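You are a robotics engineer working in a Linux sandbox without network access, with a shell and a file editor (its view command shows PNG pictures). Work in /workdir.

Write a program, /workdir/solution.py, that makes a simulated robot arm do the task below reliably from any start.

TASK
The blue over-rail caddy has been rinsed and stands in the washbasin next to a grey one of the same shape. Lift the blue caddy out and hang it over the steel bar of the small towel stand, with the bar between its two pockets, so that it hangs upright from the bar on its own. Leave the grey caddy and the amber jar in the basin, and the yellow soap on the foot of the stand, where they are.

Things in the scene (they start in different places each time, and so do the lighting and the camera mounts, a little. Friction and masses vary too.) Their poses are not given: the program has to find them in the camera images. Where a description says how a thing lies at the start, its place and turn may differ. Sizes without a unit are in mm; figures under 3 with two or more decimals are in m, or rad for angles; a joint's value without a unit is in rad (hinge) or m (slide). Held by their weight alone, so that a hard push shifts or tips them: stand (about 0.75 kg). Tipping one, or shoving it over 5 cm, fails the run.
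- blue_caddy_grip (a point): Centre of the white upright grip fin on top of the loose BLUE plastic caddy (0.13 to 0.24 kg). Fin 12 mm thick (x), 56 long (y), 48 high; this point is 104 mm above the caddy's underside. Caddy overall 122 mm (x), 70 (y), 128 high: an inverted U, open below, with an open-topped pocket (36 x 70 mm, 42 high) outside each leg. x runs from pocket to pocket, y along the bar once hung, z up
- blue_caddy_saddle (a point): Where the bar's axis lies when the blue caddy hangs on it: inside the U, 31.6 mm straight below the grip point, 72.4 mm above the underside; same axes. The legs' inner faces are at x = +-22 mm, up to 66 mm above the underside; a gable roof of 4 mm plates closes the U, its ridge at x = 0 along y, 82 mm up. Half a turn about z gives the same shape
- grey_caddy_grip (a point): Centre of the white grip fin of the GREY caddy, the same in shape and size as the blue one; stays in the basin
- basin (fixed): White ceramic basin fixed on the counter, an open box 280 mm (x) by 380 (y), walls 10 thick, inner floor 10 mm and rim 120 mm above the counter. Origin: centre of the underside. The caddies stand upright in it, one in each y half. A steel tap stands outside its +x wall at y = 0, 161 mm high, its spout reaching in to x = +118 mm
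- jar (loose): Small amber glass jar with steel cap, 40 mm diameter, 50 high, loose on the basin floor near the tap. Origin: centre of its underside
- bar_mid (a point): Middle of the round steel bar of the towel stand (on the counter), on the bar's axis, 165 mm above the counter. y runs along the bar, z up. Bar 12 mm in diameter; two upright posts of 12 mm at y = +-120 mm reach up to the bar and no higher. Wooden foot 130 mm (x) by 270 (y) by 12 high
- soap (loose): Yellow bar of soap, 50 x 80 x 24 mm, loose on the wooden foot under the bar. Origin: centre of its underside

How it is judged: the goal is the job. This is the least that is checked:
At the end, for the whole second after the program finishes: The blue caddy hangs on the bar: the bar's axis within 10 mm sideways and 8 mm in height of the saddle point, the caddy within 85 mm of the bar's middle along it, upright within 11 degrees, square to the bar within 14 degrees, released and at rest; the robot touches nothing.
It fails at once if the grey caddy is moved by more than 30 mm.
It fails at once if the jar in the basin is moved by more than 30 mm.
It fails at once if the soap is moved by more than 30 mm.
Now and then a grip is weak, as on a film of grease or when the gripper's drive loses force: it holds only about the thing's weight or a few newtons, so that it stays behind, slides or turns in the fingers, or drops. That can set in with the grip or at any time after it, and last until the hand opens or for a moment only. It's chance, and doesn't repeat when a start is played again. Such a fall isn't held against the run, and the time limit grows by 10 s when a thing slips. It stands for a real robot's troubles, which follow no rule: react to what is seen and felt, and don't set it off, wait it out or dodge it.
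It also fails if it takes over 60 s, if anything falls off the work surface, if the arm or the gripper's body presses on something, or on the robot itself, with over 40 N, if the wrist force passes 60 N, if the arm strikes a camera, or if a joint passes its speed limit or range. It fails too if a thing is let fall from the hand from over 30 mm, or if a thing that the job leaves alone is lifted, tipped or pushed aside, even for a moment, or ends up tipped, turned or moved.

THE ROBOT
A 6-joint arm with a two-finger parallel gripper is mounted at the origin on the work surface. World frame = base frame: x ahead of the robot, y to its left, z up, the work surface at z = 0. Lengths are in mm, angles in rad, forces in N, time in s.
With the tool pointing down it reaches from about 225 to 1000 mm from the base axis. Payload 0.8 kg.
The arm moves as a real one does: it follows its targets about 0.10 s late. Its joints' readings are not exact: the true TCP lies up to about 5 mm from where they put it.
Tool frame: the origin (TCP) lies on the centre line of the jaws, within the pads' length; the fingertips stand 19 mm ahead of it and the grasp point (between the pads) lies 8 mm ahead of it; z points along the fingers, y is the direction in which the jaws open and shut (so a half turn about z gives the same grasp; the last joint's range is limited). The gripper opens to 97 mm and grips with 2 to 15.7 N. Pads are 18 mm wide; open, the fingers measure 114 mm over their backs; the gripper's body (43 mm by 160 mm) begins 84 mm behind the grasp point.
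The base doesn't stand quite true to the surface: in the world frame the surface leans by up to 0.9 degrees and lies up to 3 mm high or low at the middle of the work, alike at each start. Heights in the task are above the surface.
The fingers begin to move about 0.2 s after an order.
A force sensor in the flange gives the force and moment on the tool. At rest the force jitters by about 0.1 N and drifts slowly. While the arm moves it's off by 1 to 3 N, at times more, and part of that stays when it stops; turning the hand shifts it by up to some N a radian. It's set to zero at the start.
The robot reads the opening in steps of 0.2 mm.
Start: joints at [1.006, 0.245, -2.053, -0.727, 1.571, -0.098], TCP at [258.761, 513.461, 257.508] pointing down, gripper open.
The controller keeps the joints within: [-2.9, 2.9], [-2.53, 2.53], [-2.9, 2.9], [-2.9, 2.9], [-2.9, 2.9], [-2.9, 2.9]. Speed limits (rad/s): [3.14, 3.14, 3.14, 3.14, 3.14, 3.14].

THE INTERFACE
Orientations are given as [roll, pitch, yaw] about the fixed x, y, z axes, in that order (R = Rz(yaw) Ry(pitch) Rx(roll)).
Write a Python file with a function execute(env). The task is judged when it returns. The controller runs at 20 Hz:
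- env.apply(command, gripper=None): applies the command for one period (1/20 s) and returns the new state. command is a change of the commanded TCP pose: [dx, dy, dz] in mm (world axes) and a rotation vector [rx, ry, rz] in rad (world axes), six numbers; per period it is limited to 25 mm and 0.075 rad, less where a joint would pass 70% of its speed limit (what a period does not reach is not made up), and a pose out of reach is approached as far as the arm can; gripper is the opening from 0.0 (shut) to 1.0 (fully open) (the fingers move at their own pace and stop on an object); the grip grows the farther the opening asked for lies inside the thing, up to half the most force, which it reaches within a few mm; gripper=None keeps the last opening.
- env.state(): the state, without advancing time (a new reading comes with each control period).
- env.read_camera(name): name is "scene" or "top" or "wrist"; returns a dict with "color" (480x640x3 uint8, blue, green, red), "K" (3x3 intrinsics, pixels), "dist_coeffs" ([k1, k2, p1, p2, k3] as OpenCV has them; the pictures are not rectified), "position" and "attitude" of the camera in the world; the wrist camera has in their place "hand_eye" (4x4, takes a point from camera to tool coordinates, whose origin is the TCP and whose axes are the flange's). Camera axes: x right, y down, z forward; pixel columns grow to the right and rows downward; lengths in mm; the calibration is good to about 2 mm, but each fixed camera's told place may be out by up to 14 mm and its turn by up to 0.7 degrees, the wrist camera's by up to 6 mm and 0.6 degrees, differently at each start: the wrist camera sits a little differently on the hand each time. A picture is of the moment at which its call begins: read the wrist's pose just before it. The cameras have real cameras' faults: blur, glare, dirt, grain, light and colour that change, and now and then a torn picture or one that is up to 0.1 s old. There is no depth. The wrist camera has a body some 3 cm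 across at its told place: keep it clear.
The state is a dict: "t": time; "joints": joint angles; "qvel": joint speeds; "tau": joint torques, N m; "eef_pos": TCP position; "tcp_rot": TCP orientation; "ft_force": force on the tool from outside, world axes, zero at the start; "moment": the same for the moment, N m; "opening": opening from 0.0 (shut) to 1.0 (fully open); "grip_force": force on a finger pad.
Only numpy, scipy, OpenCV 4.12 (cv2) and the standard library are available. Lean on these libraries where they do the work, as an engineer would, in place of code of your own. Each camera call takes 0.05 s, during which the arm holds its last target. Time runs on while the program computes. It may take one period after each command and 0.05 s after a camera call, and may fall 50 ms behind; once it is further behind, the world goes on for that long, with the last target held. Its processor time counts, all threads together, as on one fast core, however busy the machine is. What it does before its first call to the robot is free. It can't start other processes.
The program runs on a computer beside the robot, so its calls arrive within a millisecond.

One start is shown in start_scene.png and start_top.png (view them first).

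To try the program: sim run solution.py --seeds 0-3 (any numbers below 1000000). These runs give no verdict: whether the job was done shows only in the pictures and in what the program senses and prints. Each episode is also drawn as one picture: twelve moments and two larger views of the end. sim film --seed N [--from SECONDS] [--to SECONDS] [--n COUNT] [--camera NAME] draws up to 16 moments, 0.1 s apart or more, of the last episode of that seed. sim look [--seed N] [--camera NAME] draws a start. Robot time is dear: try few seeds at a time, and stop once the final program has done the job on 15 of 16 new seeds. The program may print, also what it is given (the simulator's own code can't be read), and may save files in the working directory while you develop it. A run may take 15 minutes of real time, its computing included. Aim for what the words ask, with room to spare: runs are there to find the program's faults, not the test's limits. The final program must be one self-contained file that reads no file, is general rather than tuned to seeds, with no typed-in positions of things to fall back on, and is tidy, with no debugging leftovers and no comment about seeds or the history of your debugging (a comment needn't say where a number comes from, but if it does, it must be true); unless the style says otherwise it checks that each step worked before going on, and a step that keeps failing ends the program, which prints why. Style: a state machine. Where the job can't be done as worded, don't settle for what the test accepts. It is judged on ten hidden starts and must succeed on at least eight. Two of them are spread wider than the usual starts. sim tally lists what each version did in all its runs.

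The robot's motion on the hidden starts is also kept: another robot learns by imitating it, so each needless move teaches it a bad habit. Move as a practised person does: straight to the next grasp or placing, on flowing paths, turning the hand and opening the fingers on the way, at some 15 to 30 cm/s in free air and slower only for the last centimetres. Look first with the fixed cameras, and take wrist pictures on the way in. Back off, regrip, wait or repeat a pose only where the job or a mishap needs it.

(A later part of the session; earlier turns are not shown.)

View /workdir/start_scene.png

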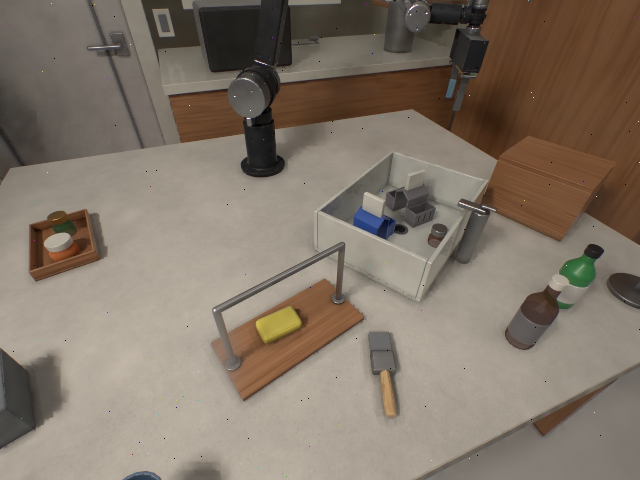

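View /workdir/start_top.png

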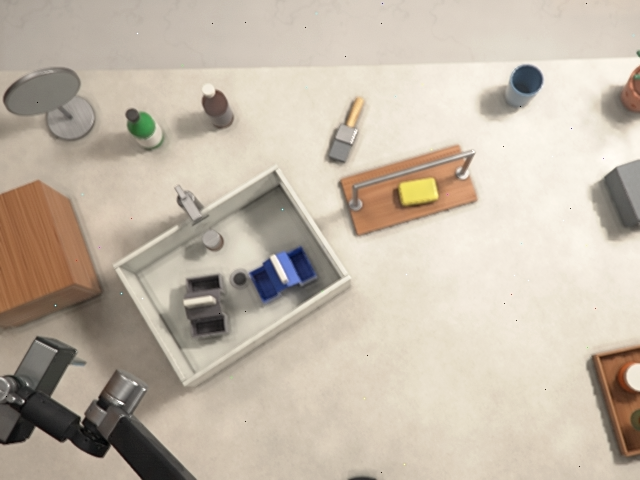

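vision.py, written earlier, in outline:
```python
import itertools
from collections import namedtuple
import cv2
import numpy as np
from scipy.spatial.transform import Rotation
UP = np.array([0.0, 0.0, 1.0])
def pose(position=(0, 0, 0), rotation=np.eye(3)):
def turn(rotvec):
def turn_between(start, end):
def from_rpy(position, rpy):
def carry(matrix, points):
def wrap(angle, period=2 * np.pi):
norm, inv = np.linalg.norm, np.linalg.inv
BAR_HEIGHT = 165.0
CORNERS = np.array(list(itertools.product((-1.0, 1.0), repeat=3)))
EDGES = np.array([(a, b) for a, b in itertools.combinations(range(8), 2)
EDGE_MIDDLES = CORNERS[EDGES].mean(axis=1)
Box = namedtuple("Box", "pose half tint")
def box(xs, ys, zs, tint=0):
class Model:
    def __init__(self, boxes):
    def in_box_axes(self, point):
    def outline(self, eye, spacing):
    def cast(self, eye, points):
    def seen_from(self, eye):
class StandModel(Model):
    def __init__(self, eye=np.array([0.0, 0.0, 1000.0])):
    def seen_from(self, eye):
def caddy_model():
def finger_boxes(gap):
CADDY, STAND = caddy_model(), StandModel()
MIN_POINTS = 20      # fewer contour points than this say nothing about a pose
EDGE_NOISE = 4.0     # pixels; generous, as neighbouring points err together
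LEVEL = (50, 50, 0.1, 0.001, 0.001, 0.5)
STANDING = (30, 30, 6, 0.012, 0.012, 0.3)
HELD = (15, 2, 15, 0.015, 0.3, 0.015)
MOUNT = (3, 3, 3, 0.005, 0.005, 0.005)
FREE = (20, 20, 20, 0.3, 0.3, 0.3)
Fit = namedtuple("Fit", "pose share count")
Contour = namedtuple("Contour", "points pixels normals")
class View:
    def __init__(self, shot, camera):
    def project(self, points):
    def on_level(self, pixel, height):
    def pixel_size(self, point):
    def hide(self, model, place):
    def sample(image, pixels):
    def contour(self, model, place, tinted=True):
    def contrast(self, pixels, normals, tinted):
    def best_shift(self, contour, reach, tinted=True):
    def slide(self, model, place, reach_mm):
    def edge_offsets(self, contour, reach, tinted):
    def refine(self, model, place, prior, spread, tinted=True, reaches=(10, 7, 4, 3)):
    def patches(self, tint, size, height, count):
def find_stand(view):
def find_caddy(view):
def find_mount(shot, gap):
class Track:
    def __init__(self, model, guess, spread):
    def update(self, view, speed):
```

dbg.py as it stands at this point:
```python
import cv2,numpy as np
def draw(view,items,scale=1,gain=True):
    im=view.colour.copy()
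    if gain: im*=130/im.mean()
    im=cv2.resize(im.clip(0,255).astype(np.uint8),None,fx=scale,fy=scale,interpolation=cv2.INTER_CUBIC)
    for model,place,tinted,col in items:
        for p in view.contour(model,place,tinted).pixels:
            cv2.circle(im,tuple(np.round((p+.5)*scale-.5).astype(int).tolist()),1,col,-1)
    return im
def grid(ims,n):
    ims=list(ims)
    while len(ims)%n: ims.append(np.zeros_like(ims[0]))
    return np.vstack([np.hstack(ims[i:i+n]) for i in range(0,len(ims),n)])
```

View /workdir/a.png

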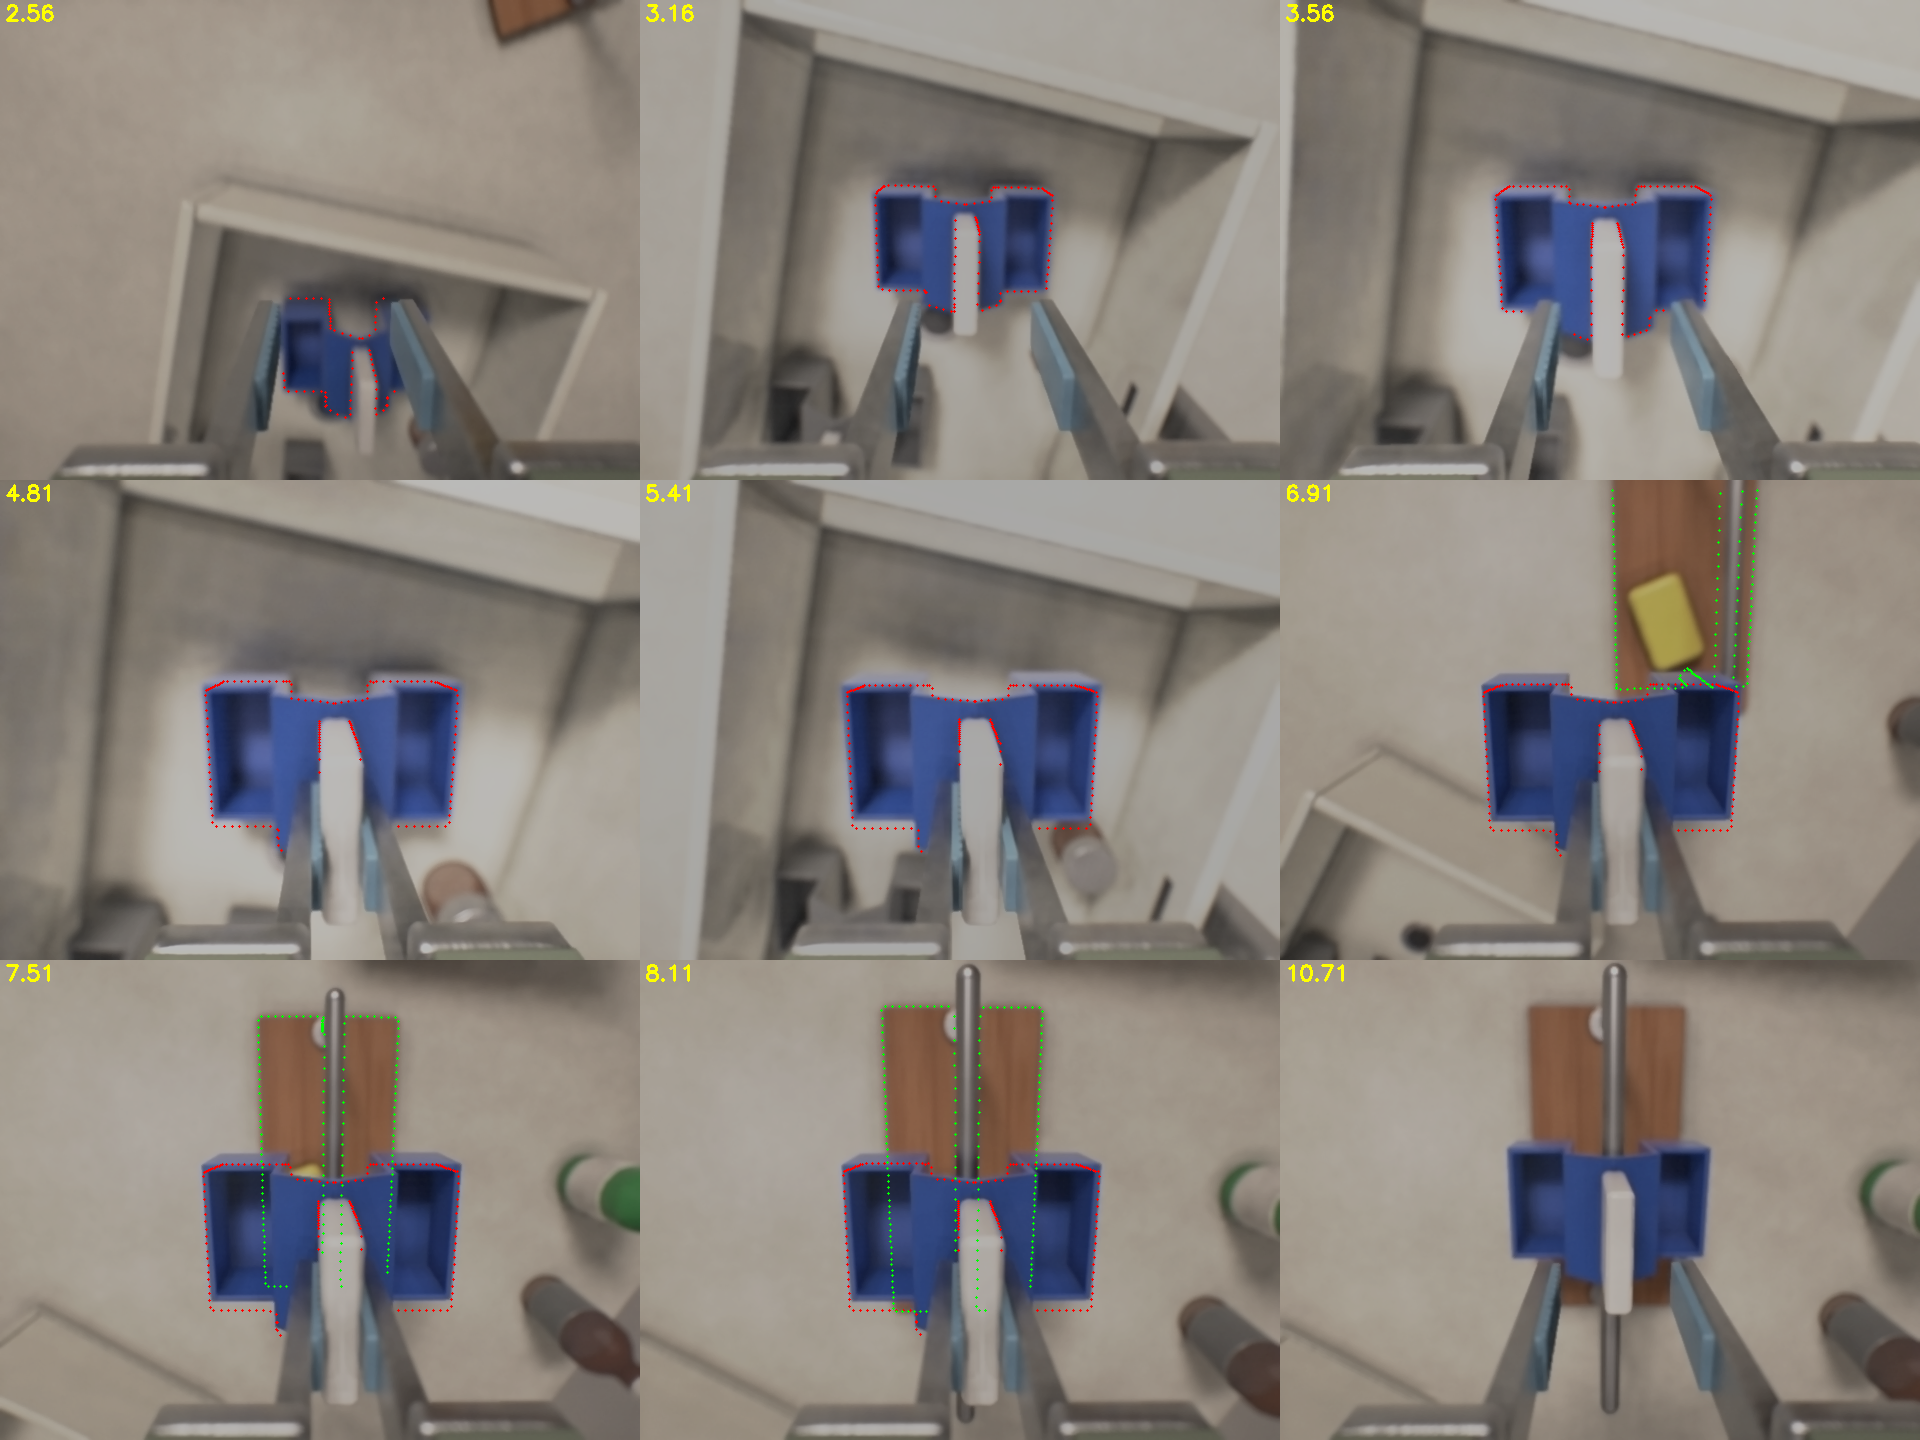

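```bash
cd /workdir; cat > t5.py <<'E'
from vision import *
from dbg import *
import pickle,sys
np.set_printoptions(precision=2,suppress=True,linewidth=200)
GRASP = pose((0, 0, 8), np.array([[0, 1, 0], [1, 0, 0], [0, 0, -1.0]]))
def show(p): return np.append(p[:3, 3], np.degrees(Rotation.from_matrix(p[:3, :3]).as_euler('xyz')))
ims=[]
for key,idx in((157788987,(6,9,17)),(104719062,(7,10,17))):
  L=pickle.load(open(f'data/log_{key}.pkl','rb'))
  for i in idx:
    shot,st,ph=L['shots'][i]
    v=View(shot,L['mount']);v.hide(Model(finger_boxes(st['opening']*97)),np.eye(4))
    best=None
    for p in(-8,-4,0,4,8):
        g=inv(GRASP)@pose(rotation=turn([np.radians(p),0,0]))
        f=v.refine(CADDY,g,inv(GRASP),HELD,reaches=(10,7,5,4,3,3))
        print(key,i,p,show(f.pose@GRASP),round(f.share,2),f.count)
        if best is None or f.share>best.share:best=f
    ims.append(draw(v,[(CADDY,best.pose,True,(0,0,255))],2)[320:860,340:980])
cv2.imwrite('a.png',grid(ims,3))
E
python3 t5.py
```

View /workdir/a.png

```text
157788987 6 -8 [ 2.77 -0.46  0.34  0.1  -5.5  -0.1 ] 0.67 98
157788987 6 -4 [ 2.58 -0.49  0.47  0.08 -5.08 -0.01] 0.62 91
157788987 6 0 [ 1.8  -0.47  0.24  0.07 -3.45  0.06] 0.55 82
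157788987 6 4 [ 0.25 -0.12  0.04  0.29 -0.12 -0.1 ] 0.63 88
157788987 6 8 [ 0.25 -0.11 -0.01  0.3  -0.09 -0.11] 0.63 87
157788987 9 -8 [ 3.27 -0.37  0.81 -0.11 -5.25 -0.01] 0.5 72
157788987 9 -4 [ 2.72 -0.22  3.12 -0.41 -5.16 -0.19] 0.57 82
157788987 9 0 [ 2.58 -0.29  2.24 -0.4  -4.44 -0.05] 0.53 77
157788987 9 4 [ 1.21 -0.47 -2.58  0.29  0.18  0.21] 0.62 91
157788987 9 8 [ 1.21 -0.47 -2.58  0.29  0.19  0.21] 0.62 91
157788987 17 -8 [ 3.14 -0.59 -3.36  0.17 -4.48  0.02] 0.63 97
157788987 17 -4 [ 3.24 -0.59 -3.33  0.16 -4.51  0.03] 0.67 102
157788987 17 0 [ 1.49 -0.28 -3.39  0.32 -0.02 -0.07] 0.9 133
157788987 17 4 [ 1.49 -0.28 -3.39  0.32 -0.02 -0.07] 0.9 133
157788987 17 8 [ 1.49 -0.28 -3.39  0.32 -0.02 -0.07] 0.9 133
104719062 7 -8 [-1.71  0.09  4.48 -0.59 -3.25 -0.23] 0.51 72
104719062 7 -4 [-1.91  0.05  4.68 -0.6  -2.92 -0.26] 0.5 70
104719062 7 0 [-2.81 -0.2  -0.25 -0.08  1.09  0.01] 0.56 78
104719062 7 4 [-2.85 -0.17 -0.15 -0.07  1.15 -0.05] 0.56 78
104719062 7 8 [-2.87 -0.14 -0.11 -0.05  1.21 -0.12] 0.56 79
104719062 10 -8 [ 0.81  0.56  1.7  -0.59 -4.01 -0.35] 0.54 77
104719062 10 -4 [ 0.81  0.56  1.71 -0.59 -4.01 -0.34] 0.54 77
104719062 10 0 [-2.54  0.12  2.4  -0.69  2.03 -0.25] 0.59 83
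104719062 10 4 [-2.54  0.1   2.41 -0.69  2.03 -0.25] 0.57 80
104719062 10 8 [-2.52  0.1   2.46 -0.7   1.94 -0.22] 0.58 80
104719062 17 -8 [ 0.36 -0.06 -3.52  0.03 -5.71 -0.02] 0.56 82
104719062 17 -4 [-0.6  -0.08 -3.36  0.03 -3.45 -0.18] 0.64 94
104719062 17 0 [-0.61 -0.09 -3.31  0.03  0.49 -0.15] 0.92 139
104719062 17 4 [-0.61 -0.09 -3.3   0.03  0.49 -0.15] 0.92 139
104719062 17 8 [-0.61 -0.09 -3.3   0.03  0.5  -0.14] 0.92 139
```

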